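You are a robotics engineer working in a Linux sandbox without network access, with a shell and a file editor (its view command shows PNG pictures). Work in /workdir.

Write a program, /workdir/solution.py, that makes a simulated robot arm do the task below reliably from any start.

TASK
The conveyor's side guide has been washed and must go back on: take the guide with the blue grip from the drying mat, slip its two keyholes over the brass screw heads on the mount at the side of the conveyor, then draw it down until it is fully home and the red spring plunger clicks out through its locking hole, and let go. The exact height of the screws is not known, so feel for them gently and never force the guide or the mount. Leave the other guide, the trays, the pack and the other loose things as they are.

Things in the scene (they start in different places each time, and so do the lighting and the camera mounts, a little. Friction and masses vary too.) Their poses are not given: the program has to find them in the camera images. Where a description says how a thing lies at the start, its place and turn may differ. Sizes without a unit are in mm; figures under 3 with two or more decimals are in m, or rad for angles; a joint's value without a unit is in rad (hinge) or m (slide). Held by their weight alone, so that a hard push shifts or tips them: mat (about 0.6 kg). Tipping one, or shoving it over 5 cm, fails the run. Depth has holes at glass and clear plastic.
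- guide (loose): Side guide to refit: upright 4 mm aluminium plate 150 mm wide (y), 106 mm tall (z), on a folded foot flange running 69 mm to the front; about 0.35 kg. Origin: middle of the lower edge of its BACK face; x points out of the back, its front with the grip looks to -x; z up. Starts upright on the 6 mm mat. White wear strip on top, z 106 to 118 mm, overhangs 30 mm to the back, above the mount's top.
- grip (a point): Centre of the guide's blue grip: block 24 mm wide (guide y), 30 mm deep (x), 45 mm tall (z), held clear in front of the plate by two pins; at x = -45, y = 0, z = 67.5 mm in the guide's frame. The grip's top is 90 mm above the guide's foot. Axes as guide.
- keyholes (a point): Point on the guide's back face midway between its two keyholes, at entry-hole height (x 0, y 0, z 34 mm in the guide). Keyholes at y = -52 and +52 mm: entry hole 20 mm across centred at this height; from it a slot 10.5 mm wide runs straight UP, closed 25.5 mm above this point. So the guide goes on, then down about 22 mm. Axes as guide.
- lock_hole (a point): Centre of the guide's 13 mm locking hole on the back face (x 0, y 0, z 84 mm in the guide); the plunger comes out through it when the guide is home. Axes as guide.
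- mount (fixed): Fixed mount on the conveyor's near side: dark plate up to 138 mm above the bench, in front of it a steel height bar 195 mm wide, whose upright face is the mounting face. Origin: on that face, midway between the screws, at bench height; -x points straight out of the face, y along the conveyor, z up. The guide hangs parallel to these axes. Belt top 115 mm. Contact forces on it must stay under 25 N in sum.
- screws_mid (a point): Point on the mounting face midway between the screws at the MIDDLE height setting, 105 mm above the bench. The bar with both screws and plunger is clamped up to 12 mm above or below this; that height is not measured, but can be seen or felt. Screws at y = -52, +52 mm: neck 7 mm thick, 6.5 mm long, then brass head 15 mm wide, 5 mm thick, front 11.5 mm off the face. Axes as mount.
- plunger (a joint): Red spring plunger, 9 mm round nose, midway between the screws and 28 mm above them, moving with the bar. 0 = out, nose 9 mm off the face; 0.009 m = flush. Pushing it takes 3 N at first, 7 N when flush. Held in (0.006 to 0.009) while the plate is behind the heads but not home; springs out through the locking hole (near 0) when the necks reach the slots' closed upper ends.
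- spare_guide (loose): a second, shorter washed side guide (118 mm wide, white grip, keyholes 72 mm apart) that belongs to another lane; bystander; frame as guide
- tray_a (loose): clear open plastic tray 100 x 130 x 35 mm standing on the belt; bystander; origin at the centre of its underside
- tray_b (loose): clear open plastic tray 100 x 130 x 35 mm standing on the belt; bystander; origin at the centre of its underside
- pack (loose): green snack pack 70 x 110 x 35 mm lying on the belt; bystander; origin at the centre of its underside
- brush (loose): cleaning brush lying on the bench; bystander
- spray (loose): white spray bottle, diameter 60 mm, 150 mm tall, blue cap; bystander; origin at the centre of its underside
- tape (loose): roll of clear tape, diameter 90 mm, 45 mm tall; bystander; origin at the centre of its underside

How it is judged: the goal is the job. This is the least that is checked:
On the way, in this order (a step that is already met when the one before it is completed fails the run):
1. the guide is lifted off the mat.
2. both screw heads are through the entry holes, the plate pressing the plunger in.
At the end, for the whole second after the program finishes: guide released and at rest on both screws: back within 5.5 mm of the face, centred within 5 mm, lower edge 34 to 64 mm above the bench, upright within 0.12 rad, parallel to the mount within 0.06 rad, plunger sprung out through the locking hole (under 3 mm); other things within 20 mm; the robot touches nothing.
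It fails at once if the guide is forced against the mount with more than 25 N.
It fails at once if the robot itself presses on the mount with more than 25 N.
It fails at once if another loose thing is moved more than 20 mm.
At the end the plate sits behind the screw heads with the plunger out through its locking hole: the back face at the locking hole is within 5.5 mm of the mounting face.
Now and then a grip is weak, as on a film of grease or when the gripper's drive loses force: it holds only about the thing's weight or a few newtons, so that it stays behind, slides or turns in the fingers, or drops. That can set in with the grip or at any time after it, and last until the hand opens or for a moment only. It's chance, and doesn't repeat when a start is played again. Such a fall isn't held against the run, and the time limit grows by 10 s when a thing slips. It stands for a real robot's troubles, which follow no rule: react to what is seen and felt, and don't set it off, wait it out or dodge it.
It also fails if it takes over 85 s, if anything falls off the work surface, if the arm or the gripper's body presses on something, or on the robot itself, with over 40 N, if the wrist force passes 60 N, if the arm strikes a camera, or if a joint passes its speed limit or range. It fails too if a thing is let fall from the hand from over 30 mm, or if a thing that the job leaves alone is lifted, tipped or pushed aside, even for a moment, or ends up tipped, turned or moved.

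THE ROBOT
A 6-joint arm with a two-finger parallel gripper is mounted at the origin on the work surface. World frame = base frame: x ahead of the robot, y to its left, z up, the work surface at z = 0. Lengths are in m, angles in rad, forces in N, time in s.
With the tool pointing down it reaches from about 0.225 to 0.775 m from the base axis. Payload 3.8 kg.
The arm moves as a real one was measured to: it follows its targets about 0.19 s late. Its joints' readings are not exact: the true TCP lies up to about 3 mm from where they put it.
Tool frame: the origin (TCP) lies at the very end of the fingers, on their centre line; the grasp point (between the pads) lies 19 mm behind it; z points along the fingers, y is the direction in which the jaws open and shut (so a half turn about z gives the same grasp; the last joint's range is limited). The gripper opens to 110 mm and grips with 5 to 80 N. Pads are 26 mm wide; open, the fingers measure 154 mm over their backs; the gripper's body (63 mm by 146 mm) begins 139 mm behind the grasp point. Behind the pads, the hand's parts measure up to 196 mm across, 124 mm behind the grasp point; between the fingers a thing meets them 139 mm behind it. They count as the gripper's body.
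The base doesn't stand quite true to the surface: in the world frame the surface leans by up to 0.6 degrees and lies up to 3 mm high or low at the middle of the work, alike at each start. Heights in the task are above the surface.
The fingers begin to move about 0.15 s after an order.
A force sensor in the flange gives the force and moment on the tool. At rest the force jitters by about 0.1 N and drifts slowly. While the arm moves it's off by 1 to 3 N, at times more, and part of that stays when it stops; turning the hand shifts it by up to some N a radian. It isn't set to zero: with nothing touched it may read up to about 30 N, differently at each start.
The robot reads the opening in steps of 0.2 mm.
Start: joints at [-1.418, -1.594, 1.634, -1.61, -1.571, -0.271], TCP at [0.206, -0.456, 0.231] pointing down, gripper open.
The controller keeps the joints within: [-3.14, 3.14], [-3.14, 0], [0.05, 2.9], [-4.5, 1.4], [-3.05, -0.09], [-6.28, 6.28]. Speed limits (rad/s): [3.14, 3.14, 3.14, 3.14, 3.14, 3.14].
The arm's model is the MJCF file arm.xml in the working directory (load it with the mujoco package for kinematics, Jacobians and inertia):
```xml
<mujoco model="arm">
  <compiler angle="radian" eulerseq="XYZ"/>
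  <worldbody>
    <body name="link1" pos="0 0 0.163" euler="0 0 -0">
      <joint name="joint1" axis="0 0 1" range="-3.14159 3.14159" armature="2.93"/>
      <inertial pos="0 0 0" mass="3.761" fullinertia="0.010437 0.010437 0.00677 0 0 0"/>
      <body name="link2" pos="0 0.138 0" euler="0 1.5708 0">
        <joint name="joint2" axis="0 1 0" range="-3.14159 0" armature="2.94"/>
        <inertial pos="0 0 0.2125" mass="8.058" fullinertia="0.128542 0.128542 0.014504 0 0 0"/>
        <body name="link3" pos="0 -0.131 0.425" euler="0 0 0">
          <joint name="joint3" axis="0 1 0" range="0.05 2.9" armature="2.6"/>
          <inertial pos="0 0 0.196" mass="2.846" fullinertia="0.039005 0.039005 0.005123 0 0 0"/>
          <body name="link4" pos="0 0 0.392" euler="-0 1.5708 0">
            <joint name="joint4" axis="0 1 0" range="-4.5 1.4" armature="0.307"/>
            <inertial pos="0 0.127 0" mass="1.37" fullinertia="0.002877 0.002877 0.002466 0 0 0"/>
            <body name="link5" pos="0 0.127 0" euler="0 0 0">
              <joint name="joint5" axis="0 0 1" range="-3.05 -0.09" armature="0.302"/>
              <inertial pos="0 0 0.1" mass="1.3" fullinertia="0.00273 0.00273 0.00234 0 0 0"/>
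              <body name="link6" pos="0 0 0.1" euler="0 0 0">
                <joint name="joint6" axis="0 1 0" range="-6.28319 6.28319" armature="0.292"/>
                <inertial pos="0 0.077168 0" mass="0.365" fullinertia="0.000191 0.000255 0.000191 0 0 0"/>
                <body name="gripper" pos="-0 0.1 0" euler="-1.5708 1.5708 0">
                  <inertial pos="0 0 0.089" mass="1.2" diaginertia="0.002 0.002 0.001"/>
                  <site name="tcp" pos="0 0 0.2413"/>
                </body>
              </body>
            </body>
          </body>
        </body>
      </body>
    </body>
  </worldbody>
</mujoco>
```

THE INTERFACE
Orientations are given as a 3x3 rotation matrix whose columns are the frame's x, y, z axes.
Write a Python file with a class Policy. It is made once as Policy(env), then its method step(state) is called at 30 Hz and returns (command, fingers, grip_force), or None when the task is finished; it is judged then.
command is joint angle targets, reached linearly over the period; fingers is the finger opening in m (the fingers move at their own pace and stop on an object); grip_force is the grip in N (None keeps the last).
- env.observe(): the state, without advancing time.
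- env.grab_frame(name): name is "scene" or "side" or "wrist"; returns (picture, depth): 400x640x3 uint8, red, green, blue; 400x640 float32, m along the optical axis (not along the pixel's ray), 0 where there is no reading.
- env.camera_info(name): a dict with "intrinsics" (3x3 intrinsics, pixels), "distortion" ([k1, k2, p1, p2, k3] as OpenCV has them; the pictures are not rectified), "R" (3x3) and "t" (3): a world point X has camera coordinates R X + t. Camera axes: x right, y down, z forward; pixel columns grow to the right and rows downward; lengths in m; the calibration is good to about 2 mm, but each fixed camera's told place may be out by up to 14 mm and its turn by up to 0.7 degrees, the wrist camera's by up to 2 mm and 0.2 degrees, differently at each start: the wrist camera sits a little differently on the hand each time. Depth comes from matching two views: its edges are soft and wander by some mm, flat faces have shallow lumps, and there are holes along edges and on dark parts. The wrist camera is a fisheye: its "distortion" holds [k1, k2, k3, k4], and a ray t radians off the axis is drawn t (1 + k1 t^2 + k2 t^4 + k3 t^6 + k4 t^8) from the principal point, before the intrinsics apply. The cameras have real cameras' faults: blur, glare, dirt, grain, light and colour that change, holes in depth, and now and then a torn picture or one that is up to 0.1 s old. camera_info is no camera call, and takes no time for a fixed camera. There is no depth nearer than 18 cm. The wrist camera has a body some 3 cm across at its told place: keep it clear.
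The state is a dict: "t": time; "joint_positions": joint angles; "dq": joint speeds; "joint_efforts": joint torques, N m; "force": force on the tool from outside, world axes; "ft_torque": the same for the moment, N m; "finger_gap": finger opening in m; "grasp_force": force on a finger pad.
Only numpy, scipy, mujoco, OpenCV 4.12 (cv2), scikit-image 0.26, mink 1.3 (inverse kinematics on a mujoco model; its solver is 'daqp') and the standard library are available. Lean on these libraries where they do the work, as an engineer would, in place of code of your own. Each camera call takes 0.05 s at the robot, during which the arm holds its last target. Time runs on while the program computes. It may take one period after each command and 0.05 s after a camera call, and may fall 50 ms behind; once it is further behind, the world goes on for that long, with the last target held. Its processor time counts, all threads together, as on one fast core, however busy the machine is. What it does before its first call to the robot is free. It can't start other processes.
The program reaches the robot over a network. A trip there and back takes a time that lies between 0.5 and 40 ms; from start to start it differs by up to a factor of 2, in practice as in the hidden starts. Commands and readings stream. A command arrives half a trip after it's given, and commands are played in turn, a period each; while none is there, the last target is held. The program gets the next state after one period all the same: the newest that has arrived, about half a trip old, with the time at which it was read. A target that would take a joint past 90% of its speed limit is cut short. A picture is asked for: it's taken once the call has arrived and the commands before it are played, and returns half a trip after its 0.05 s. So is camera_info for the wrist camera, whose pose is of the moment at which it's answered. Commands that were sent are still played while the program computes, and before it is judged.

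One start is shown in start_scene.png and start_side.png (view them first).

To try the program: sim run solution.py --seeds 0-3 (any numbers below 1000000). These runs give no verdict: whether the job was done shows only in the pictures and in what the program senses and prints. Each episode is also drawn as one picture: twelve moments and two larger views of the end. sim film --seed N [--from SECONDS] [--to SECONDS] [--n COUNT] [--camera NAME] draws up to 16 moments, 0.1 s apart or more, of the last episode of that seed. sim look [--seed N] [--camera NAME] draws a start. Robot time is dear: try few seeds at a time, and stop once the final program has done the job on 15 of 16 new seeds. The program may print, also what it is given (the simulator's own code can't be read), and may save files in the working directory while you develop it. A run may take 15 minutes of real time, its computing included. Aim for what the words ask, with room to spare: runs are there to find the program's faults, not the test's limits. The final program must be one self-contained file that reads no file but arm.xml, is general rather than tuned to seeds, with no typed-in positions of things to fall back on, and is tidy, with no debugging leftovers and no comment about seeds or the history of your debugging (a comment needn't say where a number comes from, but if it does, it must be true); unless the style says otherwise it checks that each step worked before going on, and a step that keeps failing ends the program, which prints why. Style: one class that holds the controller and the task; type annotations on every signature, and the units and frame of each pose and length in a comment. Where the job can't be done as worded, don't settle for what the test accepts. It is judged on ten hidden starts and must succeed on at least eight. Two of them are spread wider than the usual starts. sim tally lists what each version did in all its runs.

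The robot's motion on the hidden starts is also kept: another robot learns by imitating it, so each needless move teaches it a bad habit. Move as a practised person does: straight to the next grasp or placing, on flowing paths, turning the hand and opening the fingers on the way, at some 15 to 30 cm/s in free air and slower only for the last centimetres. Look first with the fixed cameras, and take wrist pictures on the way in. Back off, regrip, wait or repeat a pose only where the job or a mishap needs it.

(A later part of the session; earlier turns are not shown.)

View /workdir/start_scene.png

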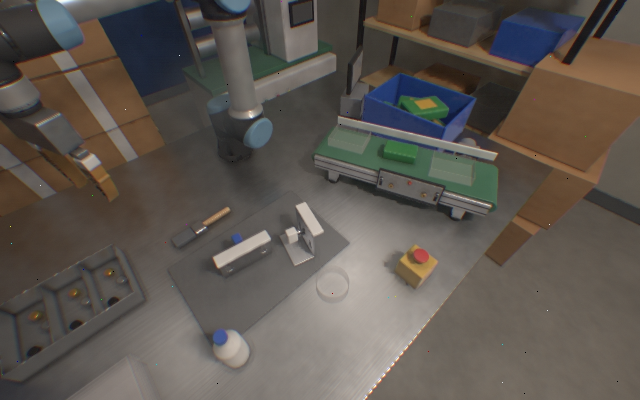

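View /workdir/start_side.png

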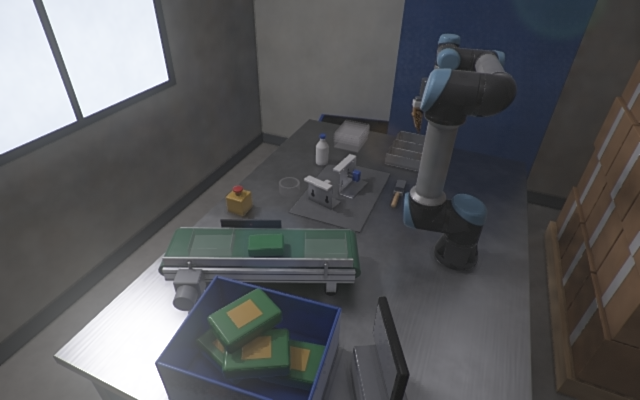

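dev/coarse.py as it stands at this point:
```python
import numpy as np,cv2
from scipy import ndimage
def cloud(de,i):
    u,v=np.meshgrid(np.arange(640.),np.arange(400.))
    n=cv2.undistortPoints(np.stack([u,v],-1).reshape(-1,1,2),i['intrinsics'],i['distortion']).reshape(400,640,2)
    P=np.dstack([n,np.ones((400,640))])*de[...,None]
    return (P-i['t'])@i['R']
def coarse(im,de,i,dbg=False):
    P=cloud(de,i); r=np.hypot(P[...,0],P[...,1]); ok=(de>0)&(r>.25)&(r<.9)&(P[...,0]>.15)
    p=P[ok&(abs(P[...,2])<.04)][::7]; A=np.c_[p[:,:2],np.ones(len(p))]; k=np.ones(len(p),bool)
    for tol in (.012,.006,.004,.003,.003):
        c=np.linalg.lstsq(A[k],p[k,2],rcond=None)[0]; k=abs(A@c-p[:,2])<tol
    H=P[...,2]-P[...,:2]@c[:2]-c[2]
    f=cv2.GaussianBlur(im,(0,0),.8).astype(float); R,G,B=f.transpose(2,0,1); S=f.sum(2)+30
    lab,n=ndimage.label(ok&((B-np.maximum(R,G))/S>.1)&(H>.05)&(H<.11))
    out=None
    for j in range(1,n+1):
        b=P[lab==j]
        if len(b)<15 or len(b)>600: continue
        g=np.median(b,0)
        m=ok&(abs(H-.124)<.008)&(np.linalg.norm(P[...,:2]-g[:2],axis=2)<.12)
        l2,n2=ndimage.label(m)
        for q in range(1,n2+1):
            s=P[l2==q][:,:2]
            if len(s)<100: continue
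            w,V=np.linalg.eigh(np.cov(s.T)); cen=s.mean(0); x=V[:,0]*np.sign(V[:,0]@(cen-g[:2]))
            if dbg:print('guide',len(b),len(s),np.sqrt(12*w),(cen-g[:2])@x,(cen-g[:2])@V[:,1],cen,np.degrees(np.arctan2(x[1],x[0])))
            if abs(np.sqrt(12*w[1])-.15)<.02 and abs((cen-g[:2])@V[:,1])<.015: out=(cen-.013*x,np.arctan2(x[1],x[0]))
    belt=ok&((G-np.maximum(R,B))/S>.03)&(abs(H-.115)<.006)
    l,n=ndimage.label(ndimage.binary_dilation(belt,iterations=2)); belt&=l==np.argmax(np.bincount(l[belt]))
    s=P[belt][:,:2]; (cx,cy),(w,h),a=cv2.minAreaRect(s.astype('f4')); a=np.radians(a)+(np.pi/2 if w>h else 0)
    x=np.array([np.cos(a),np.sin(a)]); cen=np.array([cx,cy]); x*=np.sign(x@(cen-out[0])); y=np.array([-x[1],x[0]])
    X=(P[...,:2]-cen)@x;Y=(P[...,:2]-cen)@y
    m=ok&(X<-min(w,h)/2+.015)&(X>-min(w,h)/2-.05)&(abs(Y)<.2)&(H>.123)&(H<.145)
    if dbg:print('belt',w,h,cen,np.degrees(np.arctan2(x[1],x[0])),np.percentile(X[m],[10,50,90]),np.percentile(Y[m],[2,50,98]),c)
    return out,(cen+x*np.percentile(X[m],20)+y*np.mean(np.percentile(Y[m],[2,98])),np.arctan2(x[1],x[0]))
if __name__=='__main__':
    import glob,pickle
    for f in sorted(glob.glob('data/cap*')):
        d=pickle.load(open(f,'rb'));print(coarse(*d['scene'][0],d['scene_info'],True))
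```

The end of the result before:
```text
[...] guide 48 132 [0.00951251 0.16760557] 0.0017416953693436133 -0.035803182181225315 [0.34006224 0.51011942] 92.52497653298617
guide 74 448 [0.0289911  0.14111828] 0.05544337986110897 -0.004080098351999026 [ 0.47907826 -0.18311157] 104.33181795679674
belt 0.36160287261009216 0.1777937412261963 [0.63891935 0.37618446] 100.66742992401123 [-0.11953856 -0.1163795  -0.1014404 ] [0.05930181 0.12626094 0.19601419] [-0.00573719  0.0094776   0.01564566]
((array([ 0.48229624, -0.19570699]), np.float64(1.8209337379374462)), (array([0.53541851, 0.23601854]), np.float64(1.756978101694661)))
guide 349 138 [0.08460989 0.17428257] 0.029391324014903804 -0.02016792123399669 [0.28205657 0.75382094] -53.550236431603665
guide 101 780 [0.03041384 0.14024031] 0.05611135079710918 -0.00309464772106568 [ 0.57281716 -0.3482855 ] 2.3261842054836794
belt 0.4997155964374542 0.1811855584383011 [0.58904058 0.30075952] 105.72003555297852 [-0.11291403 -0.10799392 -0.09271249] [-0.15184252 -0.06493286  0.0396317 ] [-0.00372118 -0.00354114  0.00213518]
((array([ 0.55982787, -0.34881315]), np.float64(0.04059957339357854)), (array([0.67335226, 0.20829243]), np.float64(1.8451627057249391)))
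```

```bash
cd /workdir; cat > dev/exp_body.py <<'E'
import mujoco, mink, pickle, time, os
from scipy.spatial.transform import Rotation as Rot
def T(R,p):
    M=np.eye(4);M[:3,:3]=R;M[:3,3]=p;return M
def Rz(a): return Rot.from_euler('z',a).as_matrix()
TILT=np.radians(25)
z=np.array([np.sin(TILT),0,-np.cos(TILT)]);y=np.array([0,1.,0]);RG=np.c_[np.cross(y,z),y,z]
GT=T(RG,np.array([-.045,0,.0695])+.019*z)
class Policy:
    def __init__(s,env):
        s.env=env;s.m=mujoco.MjModel.from_xml_path('arm.xml');s.c=mink.Configuration(s.m)
        s.task=mink.FrameTask('tcp','site',1.,.3);s.g=s.run();s.log=[];s.pics=[];s.f=.11;s.gf=60
    def step(s,st):
        s.st=st
        try: q=next(s.g)
        except StopIteration:
            pickle.dump((s.log,s.pics,s.est),open('/workdir/data/exp_%d.pkl'%(abs(s.est[0][0][1])*1000),'wb'));return None
        s.log.append((st,q,s.f));return q,s.f,s.gf
    def ik(s,M):
        s.task.set_target(mink.SE3.from_matrix(M))
        for _ in range(3): s.c.integrate_inplace(mink.solve_ik(s.c,[s.task],1.,'daqp',1e-8),1.)
        s.M=M;return s.c.q.copy()
    def pic(s,n='wrist'):
        t0=s.st['t'];im,de=s.env.grab_frame(n);o=s.env.observe();i=s.env.camera_info(n);s.pics.append((n,im,de,i,t0,o,s.env.observe()['t']));s.log.append((o,None,s.f))
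    def move(s,B,dur,pics=(),rv=None):
        A=s.M;n=int(dur*30)
        if rv is None: rv=Rot.from_matrix(B[:3,:3]@A[:3,:3].T).as_rotvec()
        for k in range(1,n+1):
            u=k/n;u=u**3*(10-15*u+6*u*u)
            yield s.ik(T(Rot.from_rotvec(rv*u).as_matrix()@A[:3,:3],A[:3,3]+(B-A)[:3,3]*u))
            if k in [int(p*n) for p in pics]: s.pic()
    def wait(s,d):
        for _ in range(int(d*30)): yield s.c.q.copy()
    def run(s):
        s.c.update(s.st['joint_positions']);s.M=s.c.get_transform_frame_to_world('tcp','site').as_matrix()
        s.pic('scene');s.pic('side');_,im,de,i=s.pics[0][:4]
        (g,a),(m,b)=s.est=coarse(im,de,i)
        G=lambda x=0,z=0:T(Rz(a),[*g,.006+z])@T(np.eye(3),[x,0,0])@GT
        Mo=lambda x=0,z=0:T(Rz(b),[*m,.071+z])@T(np.eye(3),[x,0,0])@GT
        s.f=.07
        yield from s.move(G(-.04,.14),2.5,(.6,.8));yield from s.wait(.6);s.pic()
        yield from s.move(G(-.02,.06),1);yield from s.wait(.6);s.pic()
        yield from s.move(G(),1);yield from s.wait(.6);s.pic()
        s.f=0;yield from s.wait(1.2);s.pic()
        yield from s.move(G(0,.15),1.2);yield from s.wait(.6);s.pic()
        yield from s.move(Mo(-.12,.08),2.5,(.5,.65,.8));yield from s.wait(.6);s.pic()
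        for x,z in [(-.11,0),(-.08,0),(-.05,0)]:
            yield from s.move(Mo(x,z),.8);yield from s.wait(.6);s.pic()
        s.pic();s.pic('scene')
E
(sed '/^if __name__/,$d' dev/coarse.py | sed 's/belt=ok&((G-np.maximum(R,B))\/S>.03)&/belt=ok\&(np.linalg.norm(P[...,:2]-out[0],axis=2)>.12)\&/'; cat dev/exp_body.py) > dev/exp.py; sim run dev/exp.py --seeds 0-0; ls data pics
```

```text
seed 0: ran (20.27 s, 0.45 s of it while the program computed)
  peaks (forces smoothed over 0.04 s; joint_speed as a share of its limit): {'wrist_N': 4.65, 'joint_speed': 0.57}
seed 0 drawn, picture: /workdir/pics/film_7_0.png
1 run
data:
cap_1799217286532.pkl
cap_1799217286724.pkl
cap_1799217287245.pkl
cap_1799217287394.pkl
cap_1799217300260.pkl
exp_195.pkl

pics:
a.png
b.png
film_7_0.png
```

```bash
cd /workdir; cat > dev/v3.py <<'E'
import numpy as np,pickle,cv2,sys
log,pics,est=pickle.load(open(sys.argv[1],'rb'));print(est)
W=[p for p in pics if p[0]=='wrist']
for p in pics: print(p[0],p[4],p[5]['t'],p[6],p[5]['finger_gap'],p[5]['grasp_force'],p[5]['force'].round(1),p[5]['ft_torque'].round(2))
ims=[p[1][:320,90:570,::-1] for p in W];ims+=[ims[0]*0]*(16-len(ims))
cv2.imwrite('pics/a.png',np.vstack([np.hstack(ims[i:i+4]) for i in range(0,16,4)]))
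r=[]
for p in W[-5:-1:2]:
    r.append(np.hstack([cv2.resize(p[1][60:290,190:470,::-1],None,fx=3.5,fy=3.5,interpolation=cv2.INTER_CUBIC),cv2.resize(cv2.applyColorMap(np.clip((p[2][60:290,190:470]-.15)*1000,0,255).astype('u1'),cv2.COLORMAP_TURBO),None,fx=3.5,fy=3.5,interpolation=0)]))
cv2.imwrite('pics/b.png',np.vstack(r))
E
python dev/v3.py data/exp_195.pkl
```

View /workdir/pics/film_7_0.png

View /workdir/pics/a.png

View /workdir/pics/b.png

```text
((array([ 0.48229624, -0.19570699]), np.float64(1.8209337379374462)), (array([0.53590659, 0.23513611]), np.float64(1.8213125834904096)))
scene 0.0 0.0667 0.0667 0.110504 0.0 [  3.9   7.6 -12.5] [ 0.27 -0.25 -0.07]
side 0.0 0.1417 0.1417 0.110504 0.0 [  4.2   7.6 -12.4] [ 0.27 -0.25 -0.06]
wrist 1.825 1.9083 1.9417 0.07007200000000001 0.0 [ -3.1   1.  -13. ] [-0.75  0.44 -0.  ]
wrist 2.4417 2.525 2.5583 0.07007200000000001 0.0 [ -1.9  -3.7 -14.2] [-1.31 -0.03 -0.06]
wrist 3.6583 3.7417 3.7667 0.07007200000000001 0.0 [ -0.4  -4.9 -14.5] [-1.42 -0.18 -0.03]
wrist 5.3667 5.45 5.475 0.07007200000000001 0.0 [ -0.1  -4.5 -14.4] [-1.42 -0.18 -0.03]
wrist 7.075 7.1583 7.1917 0.07007200000000001 0.0 [ -0.   -4.2 -14.5] [-1.41 -0.17 -0.03]
wrist 8.3917 8.4667 8.5 0.021888 59.819493418861356 [ -0.4  -4.1 -13.8] [-1.28 -0.36  0.01]
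wrist 10.3 10.3833 10.4083 0.021736000000000002 59.84361056222754 [ -0.2  -4.6 -18.3] [-2.03 -0.34 -0.03]
wrist 11.6417 11.725 11.7583 0.021736000000000002 59.84354130023456 [  0.3  -4.9 -17.6] [-1.97 -0.39 -0.08]
wrist 12.125 12.2083 12.2417 0.021736000000000002 59.843561155590976 [  0.1  -4.7 -17.8] [-1.93 -0.4  -0.07]
wrist 12.6417 12.725 12.75 0.021736000000000002 59.84374067137629 [  0.2  -3.9 -18. ] [-1.92 -0.39 -0.07]
wrist 13.85 13.9333 13.9583 0.021736000000000002 59.84377275461179 [ -0.1  -4.3 -18. ] [-2.03 -0.33 -0.03]
wrist 15.3583 15.4417 15.475 0.021736000000000002 59.84379128663212 [ -0.3  -4.6 -17.9] [-2.02 -0.34 -0.04]
wrist 16.875 16.95 16.9833 0.021736000000000002 59.84369572218818 [  0.3  -4.6 -18.3] [-2.03 -0.35 -0.04]
wrist 18.3833 18.4667 18.4917 0.021736000000000002 59.84362019569684 [  0.4  -4.8 -18.5] [-2.03 -0.35 -0.04]
wrist 18.3833 18.575 18.6083 0.021736000000000002 59.8437202133553 [  0.3  -4.7 -17.9] [-2.03 -0.36 -0.04]
scene 18.3833 18.6833 18.6833 0.021736000000000002 59.843545087381756 [  0.2  -4.6 -18.1] [-2.03 -0.36 -0.04]
```

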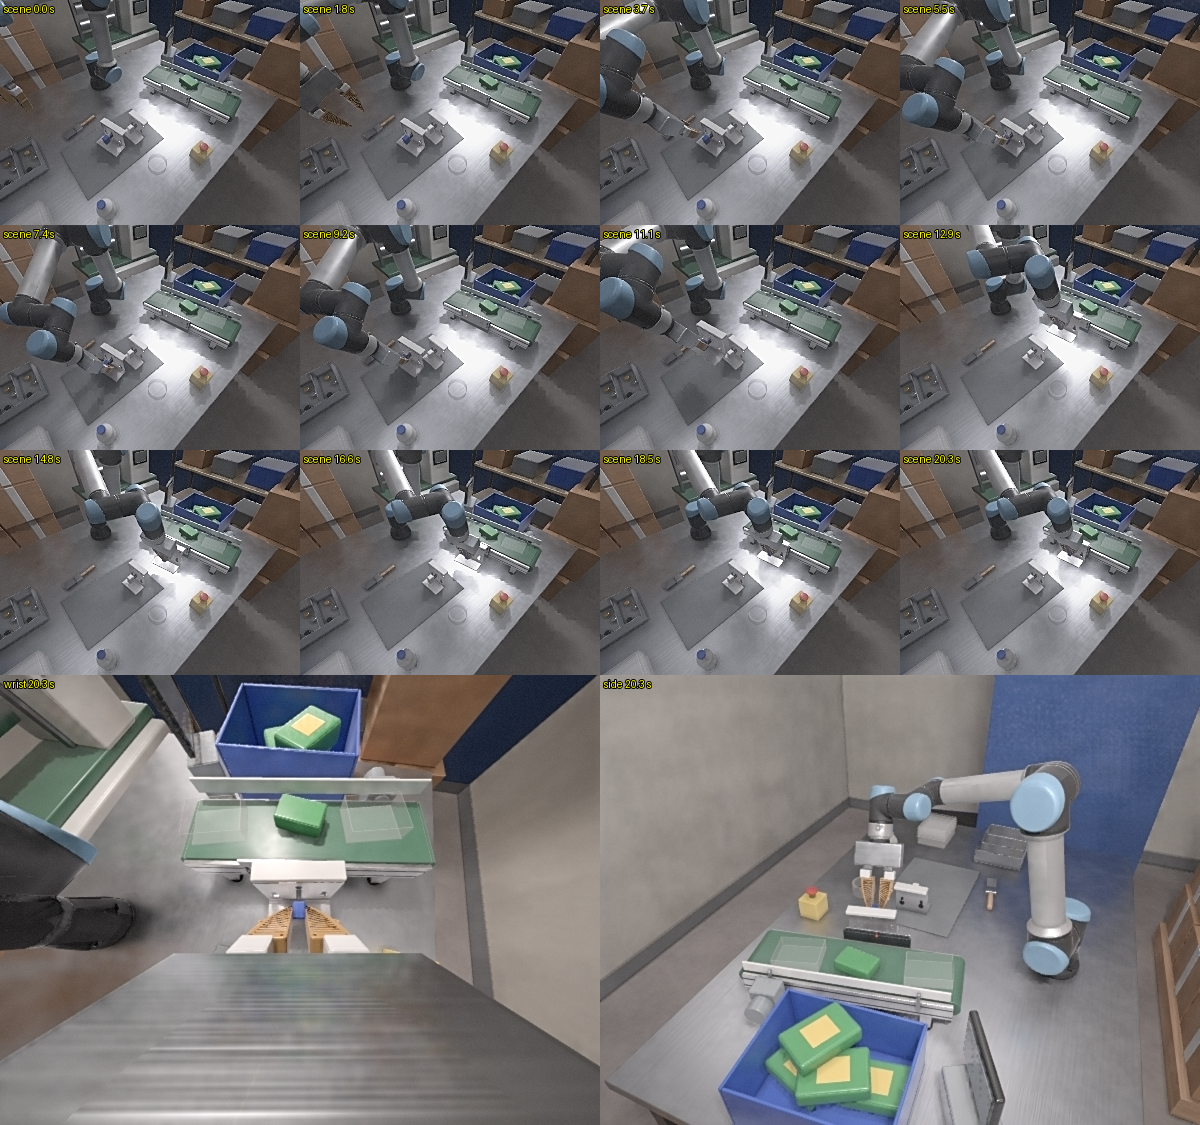

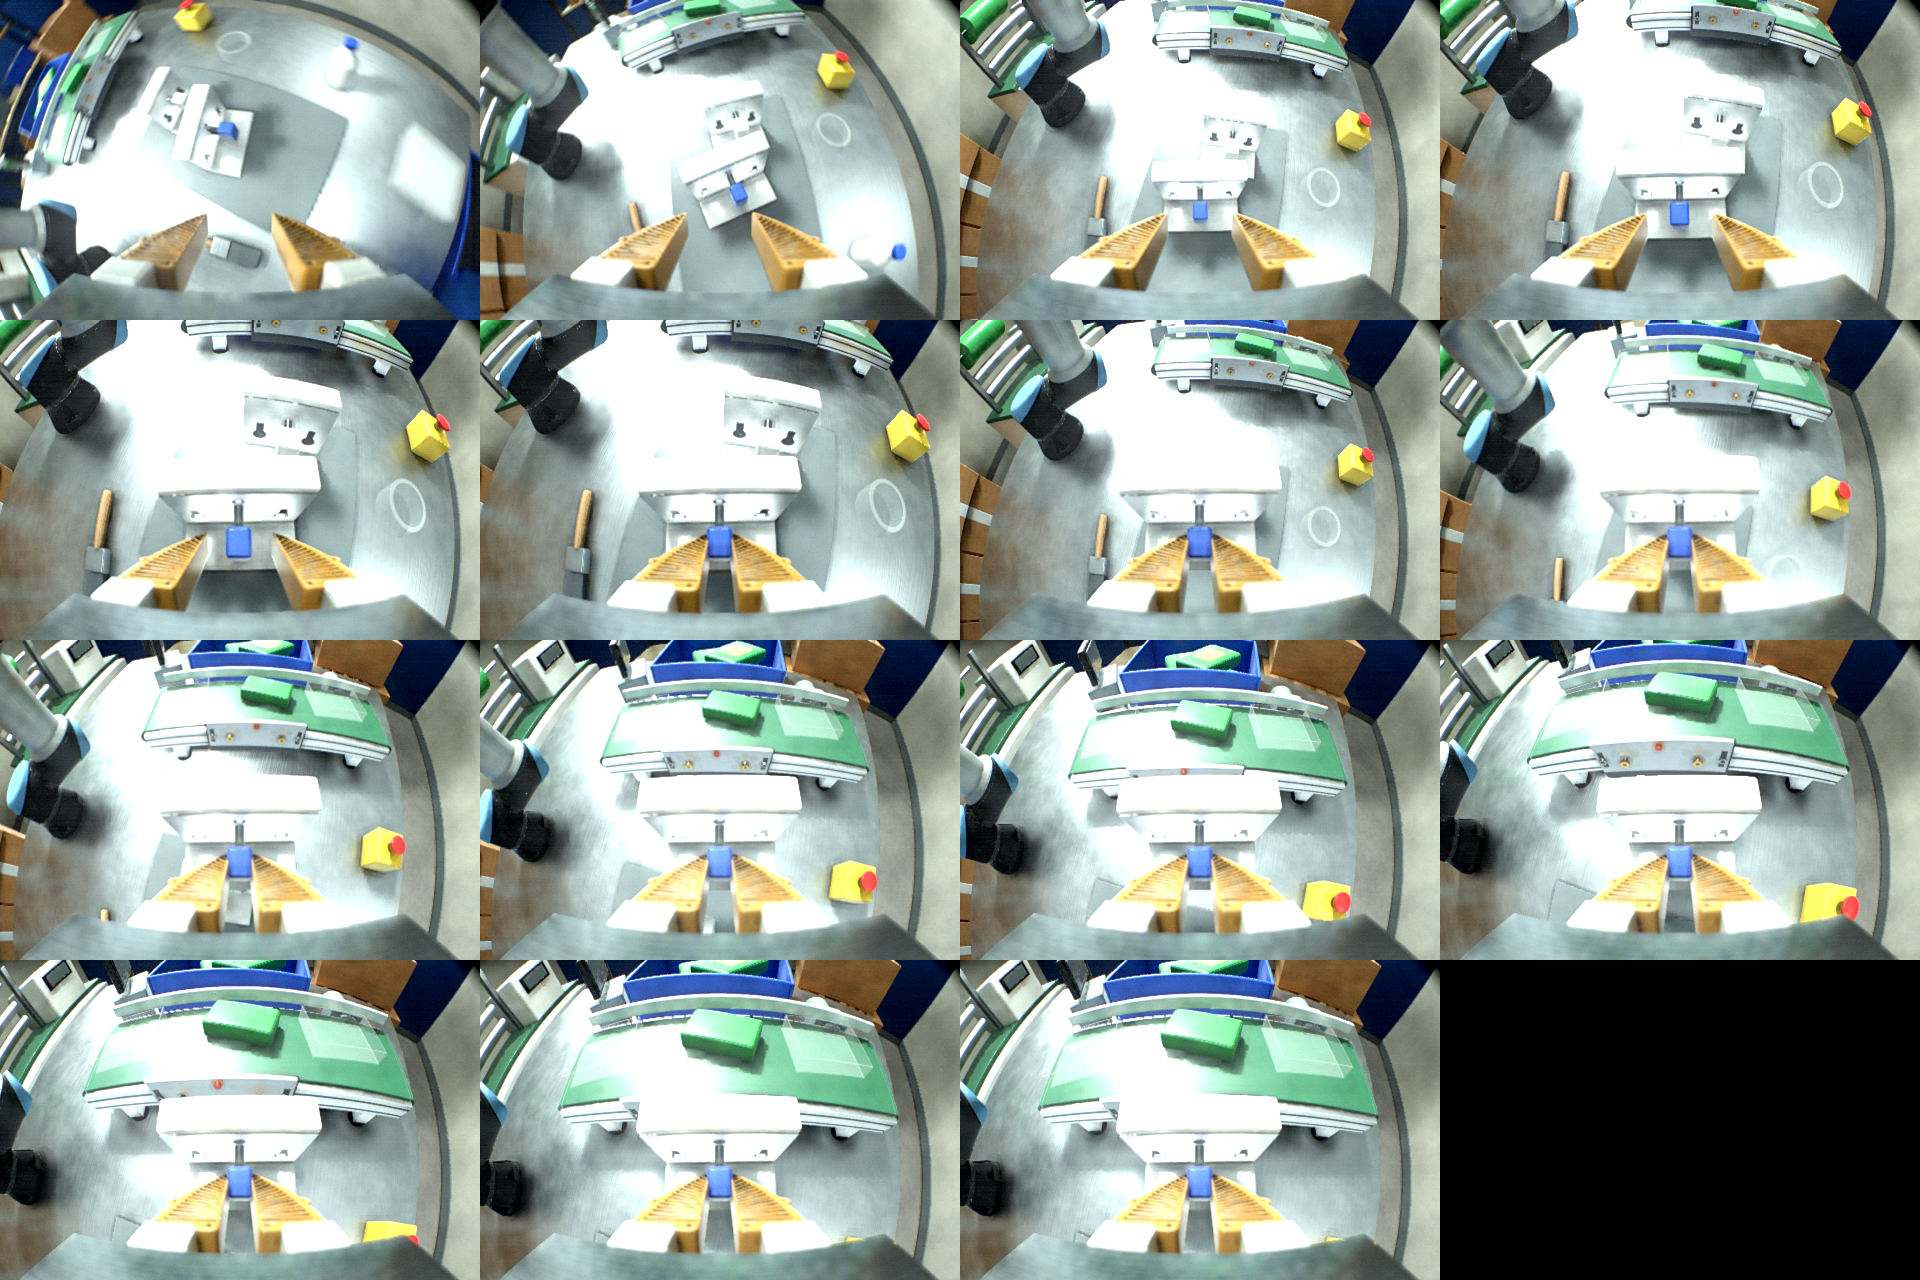

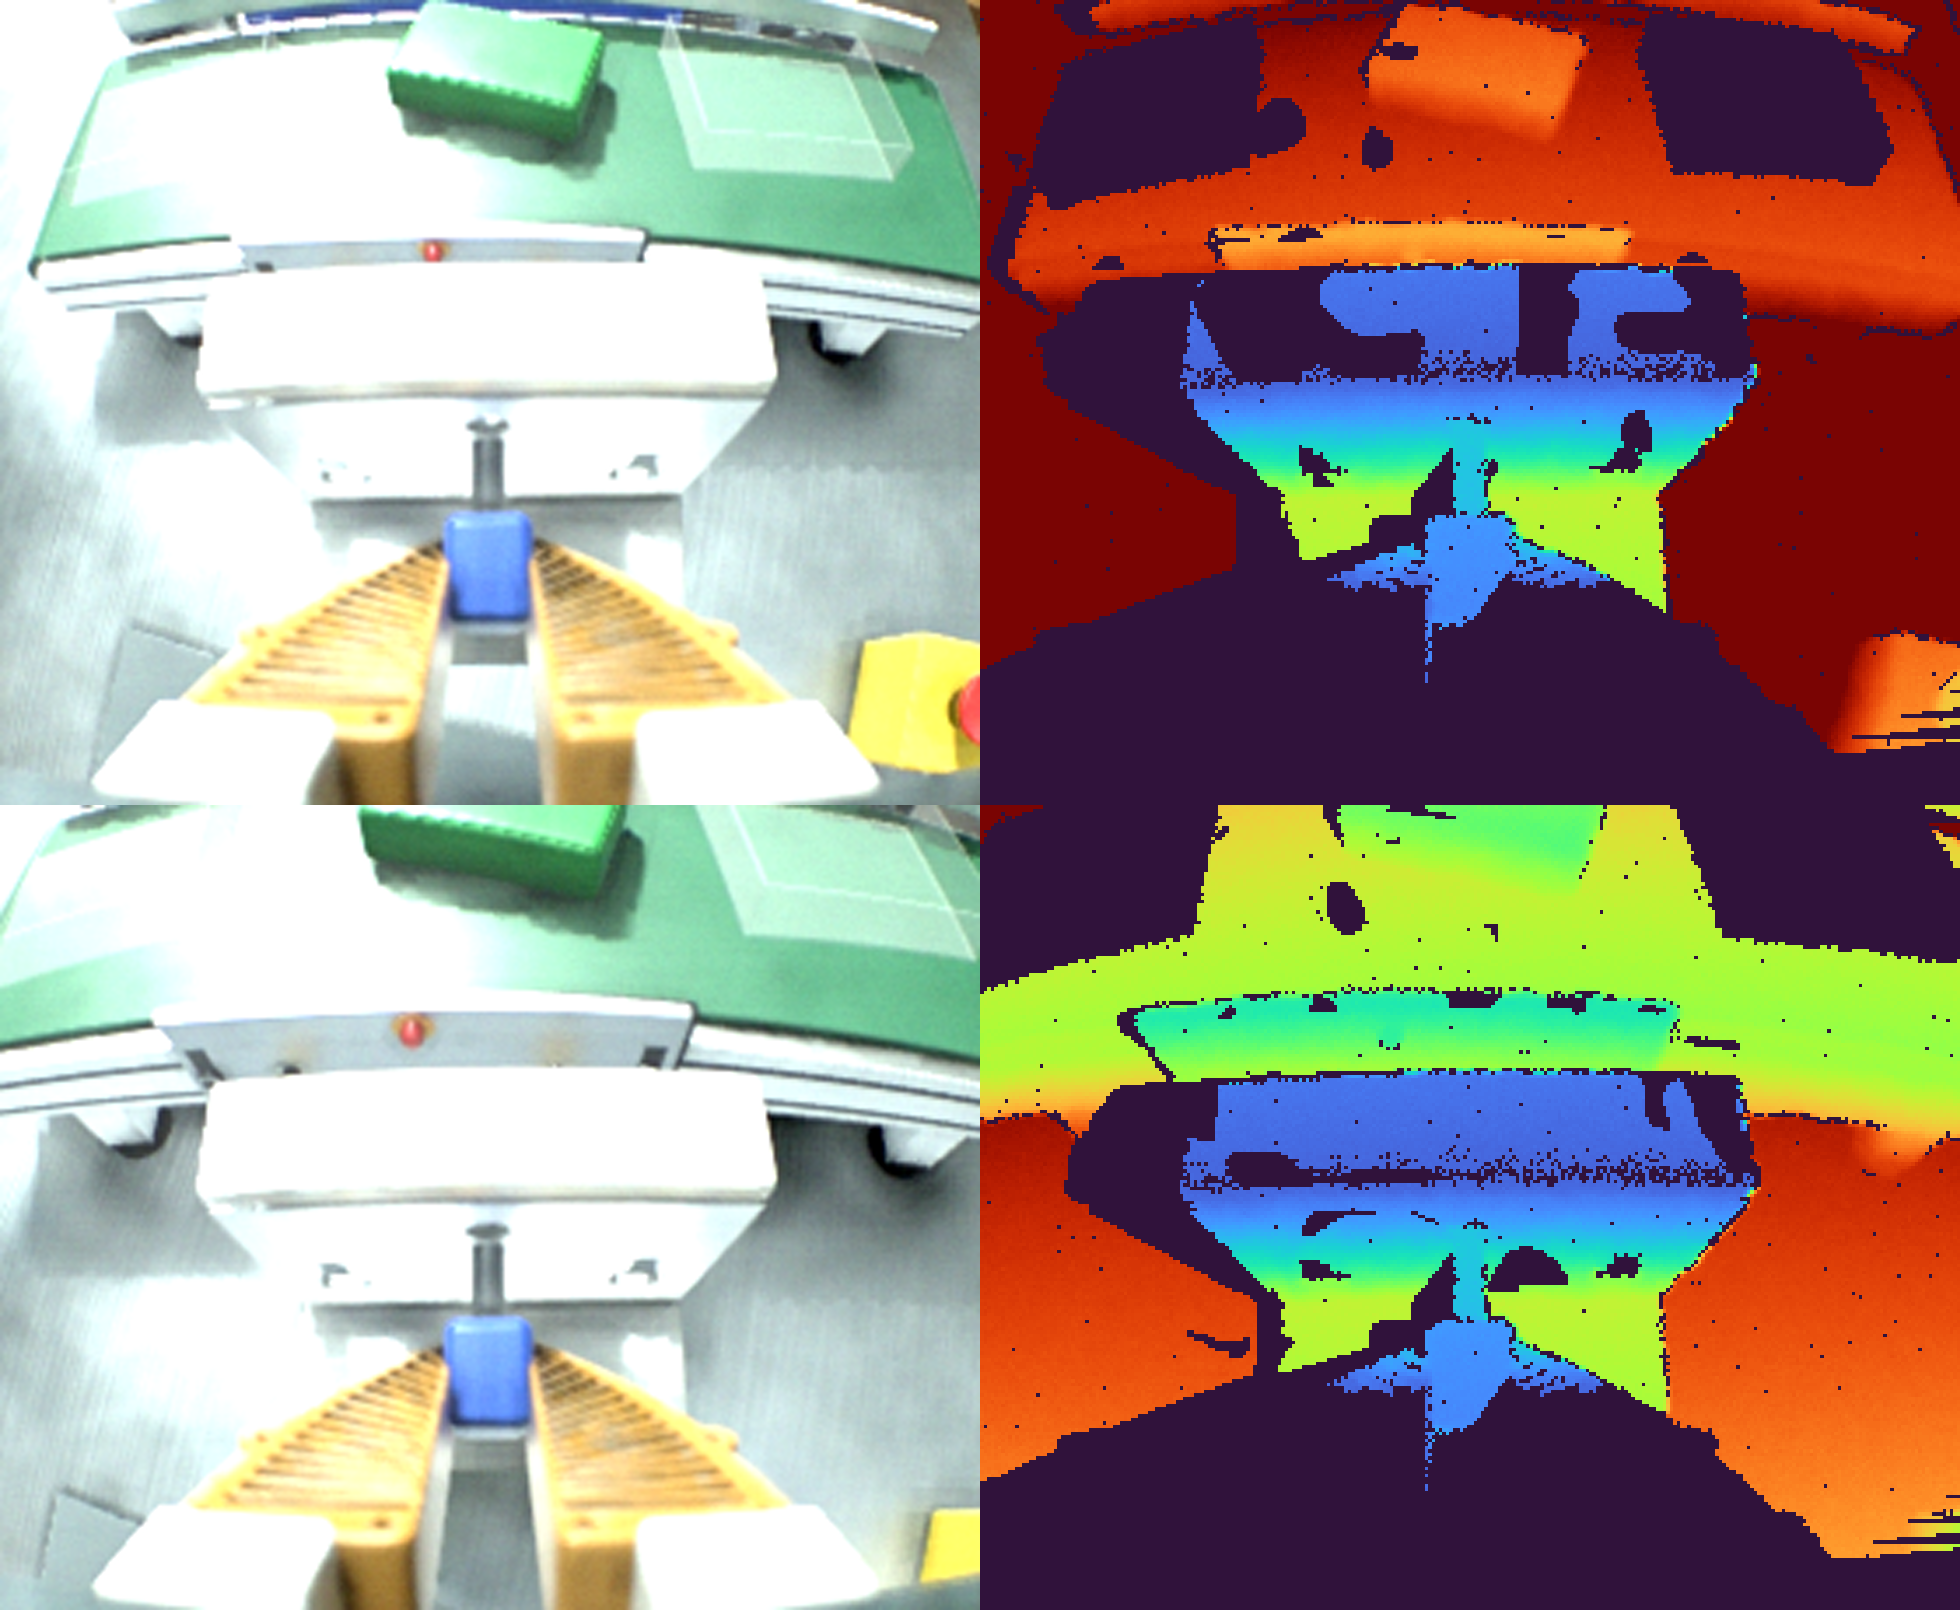

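```bash
cd /workdir; cat > dev/u.py <<'E'
import numpy as np,pickle,cv2,sys,mujoco
from scipy.spatial.transform import Rotation as Rot
np.set_printoptions(precision=4,suppress=True,linewidth=170)
m=mujoco.MjModel.from_xml_path('arm.xml');D=mujoco.MjData(m)
def T(R,p):
    M=np.eye(4);M[:3,:3]=R;M[:3,3]=p;return M
def Rz(a): return Rot.from_euler('z',a).as_matrix()
def fk(q):
    D.qpos[:]=q;mujoco.mj_kinematics(m,D);return T(D.site_xmat[0].reshape(3,3),D.site_xpos[0])
def rays(i):
    u,v=np.meshgrid(np.arange(640.),np.arange(400.))
    n=cv2.fisheye.undistortPoints(np.stack([u,v],-1).reshape(-1,1,2),i['intrinsics'],i['distortion']).reshape(400,640,2)
    return np.dstack([n,np.ones((400,640))])
def app(M,p): return p@M[:3,:3].T+M[:3,3]
inv=np.linalg.inv
E
cat > dev/v4.py <<'E'
from u import *
import matplotlib;matplotlib.use('Agg');import matplotlib.pyplot as plt
log,pics,est=pickle.load(open(sys.argv[1],'rb'))
W=[p for p in pics if p[0]=='wrist'];Ry=rays(W[0][3])
ts=np.array([l[0]['t'] for l in log]);qs=np.array([l[0]['joint_positions'] for l in log])
HC=inv(fk(W[4][5]['joint_positions']))@inv(T(W[4][3]['R'],W[4][3]['t']));print(HC)
(g,a),(mm,b)=est;G=T(Rz(a),[*g,.006]);M=T(Rz(b),[*mm,0])
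GH=inv(G)@fk(W[4][5]['joint_positions'])
fig,ax=plt.subplots(4,4,figsize=(20,18));ax=ax.ravel()
def pl(p):
    A=np.c_[p[:,:2],np.ones(len(p))]; k=np.ones(len(p),bool)
    for tol in (.006,.004,.003,.002,.002):
        c=np.linalg.lstsq(A[k],p[k,2],rcond=None)[0]; k=abs(A@c-p[:,2])<tol
    return c,np.std((A@c-p[:,2])[k]),k.sum()
for k,p in enumerate(W):
    H=fk(p[5]['joint_positions']);Pc=(Ry*p[2][...,None])[p[2]>0];P=app(H@HC,Pc)
    t=P[(abs(P[:,2])<.015)&(abs(P[:,0]-.5)<.3)&(abs(P[:,1]-.1)<.1)]
    print(k,'table',*pl(t-[.5,.1,0]))
    Q=app(inv(M),P);f=Q[(abs(Q[:,0])<.012)&(abs(Q[:,1])<.085)&(abs(Q[:,2]-.11)<.022)]
    if len(f)>50:print('     face',*pl((f-[0,0,.11])[:,[1,2,0]]))
    Pg=app(inv(G),P) if k<6 else app(GH@HC,Pc)
    s=Pg[(abs(Pg[:,0]-.012)<.012)&(abs(Pg[:,1])<.065)&(abs(Pg[:,2]-.118)<.008)]
    f=Pg[(abs(Pg[:,0]+.004)<.008)&(abs(Pg[:,1])<.065)&(abs(Pg[:,2]-.06)<.04)]
    if k>1: print('     strip',*pl(s),' front',*pl((f-[0,0,.06])[:,[1,2,0]]))
    if k in(2,4,11):
        j=[2,4,11].index(k)*4;s=Pg[(abs(Pg[:,0])<.1)&(abs(Pg[:,1])<.1)&(Pg[:,2]<.13)&(Pg[:,2]>-.01)]*1000
        ax[j].scatter(s[:,0],s[:,2],s=1,c=s[:,1]);ax[j+1].scatter(s[:,0],s[:,1],s=2,c=s[:,2]);ax[j+2].scatter(s[:,1],s[:,2],s=2,c=s[:,0])
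        s=Q[(abs(Q[:,0])<.04)&(abs(Q[:,1])<.12)]*1000;ax[j+3].scatter(s[:,0],s[:,2],s=1,c=s[:,1])
L=[l for l in log if l[1] is not None];t=np.array([l[0]['t'] for l in L]);pc=np.array([fk(l[1])[:3,3] for l in L]);pm=np.array([fk(l[0]['joint_positions'])[:3,3] for l in L])
ax[12].plot(t,pc,t,pm);ax[13].plot(t,(pc-pm)*1000);ax[13].set_ylim(-3,3);ax[14].plot(t,[l[0]['force'] for l in L]);ax[15].plot(t[:120],np.linalg.norm(np.gradient(pm,t,axis=0),axis=1)[:120],t[:120],np.linalg.norm(np.gradient(pc,t,axis=0),axis=1)[:120])
for x in ax:x.grid()
plt.tight_layout();plt.savefig('pics/a.png',dpi=90)
E
python dev/v4.py data/exp_195.pkl
```

View /workdir/pics/a.png

```text
Traceback (most recent call last):
  File "/workdir/dev/v4.py", line 2, in <module>
    import matplotlib;matplotlib.use('Agg');import matplotlib.pyplot as plt
    ^^^^^^^^^^^^^^^^^
ModuleNotFoundError: No module named 'matplotlib'
```

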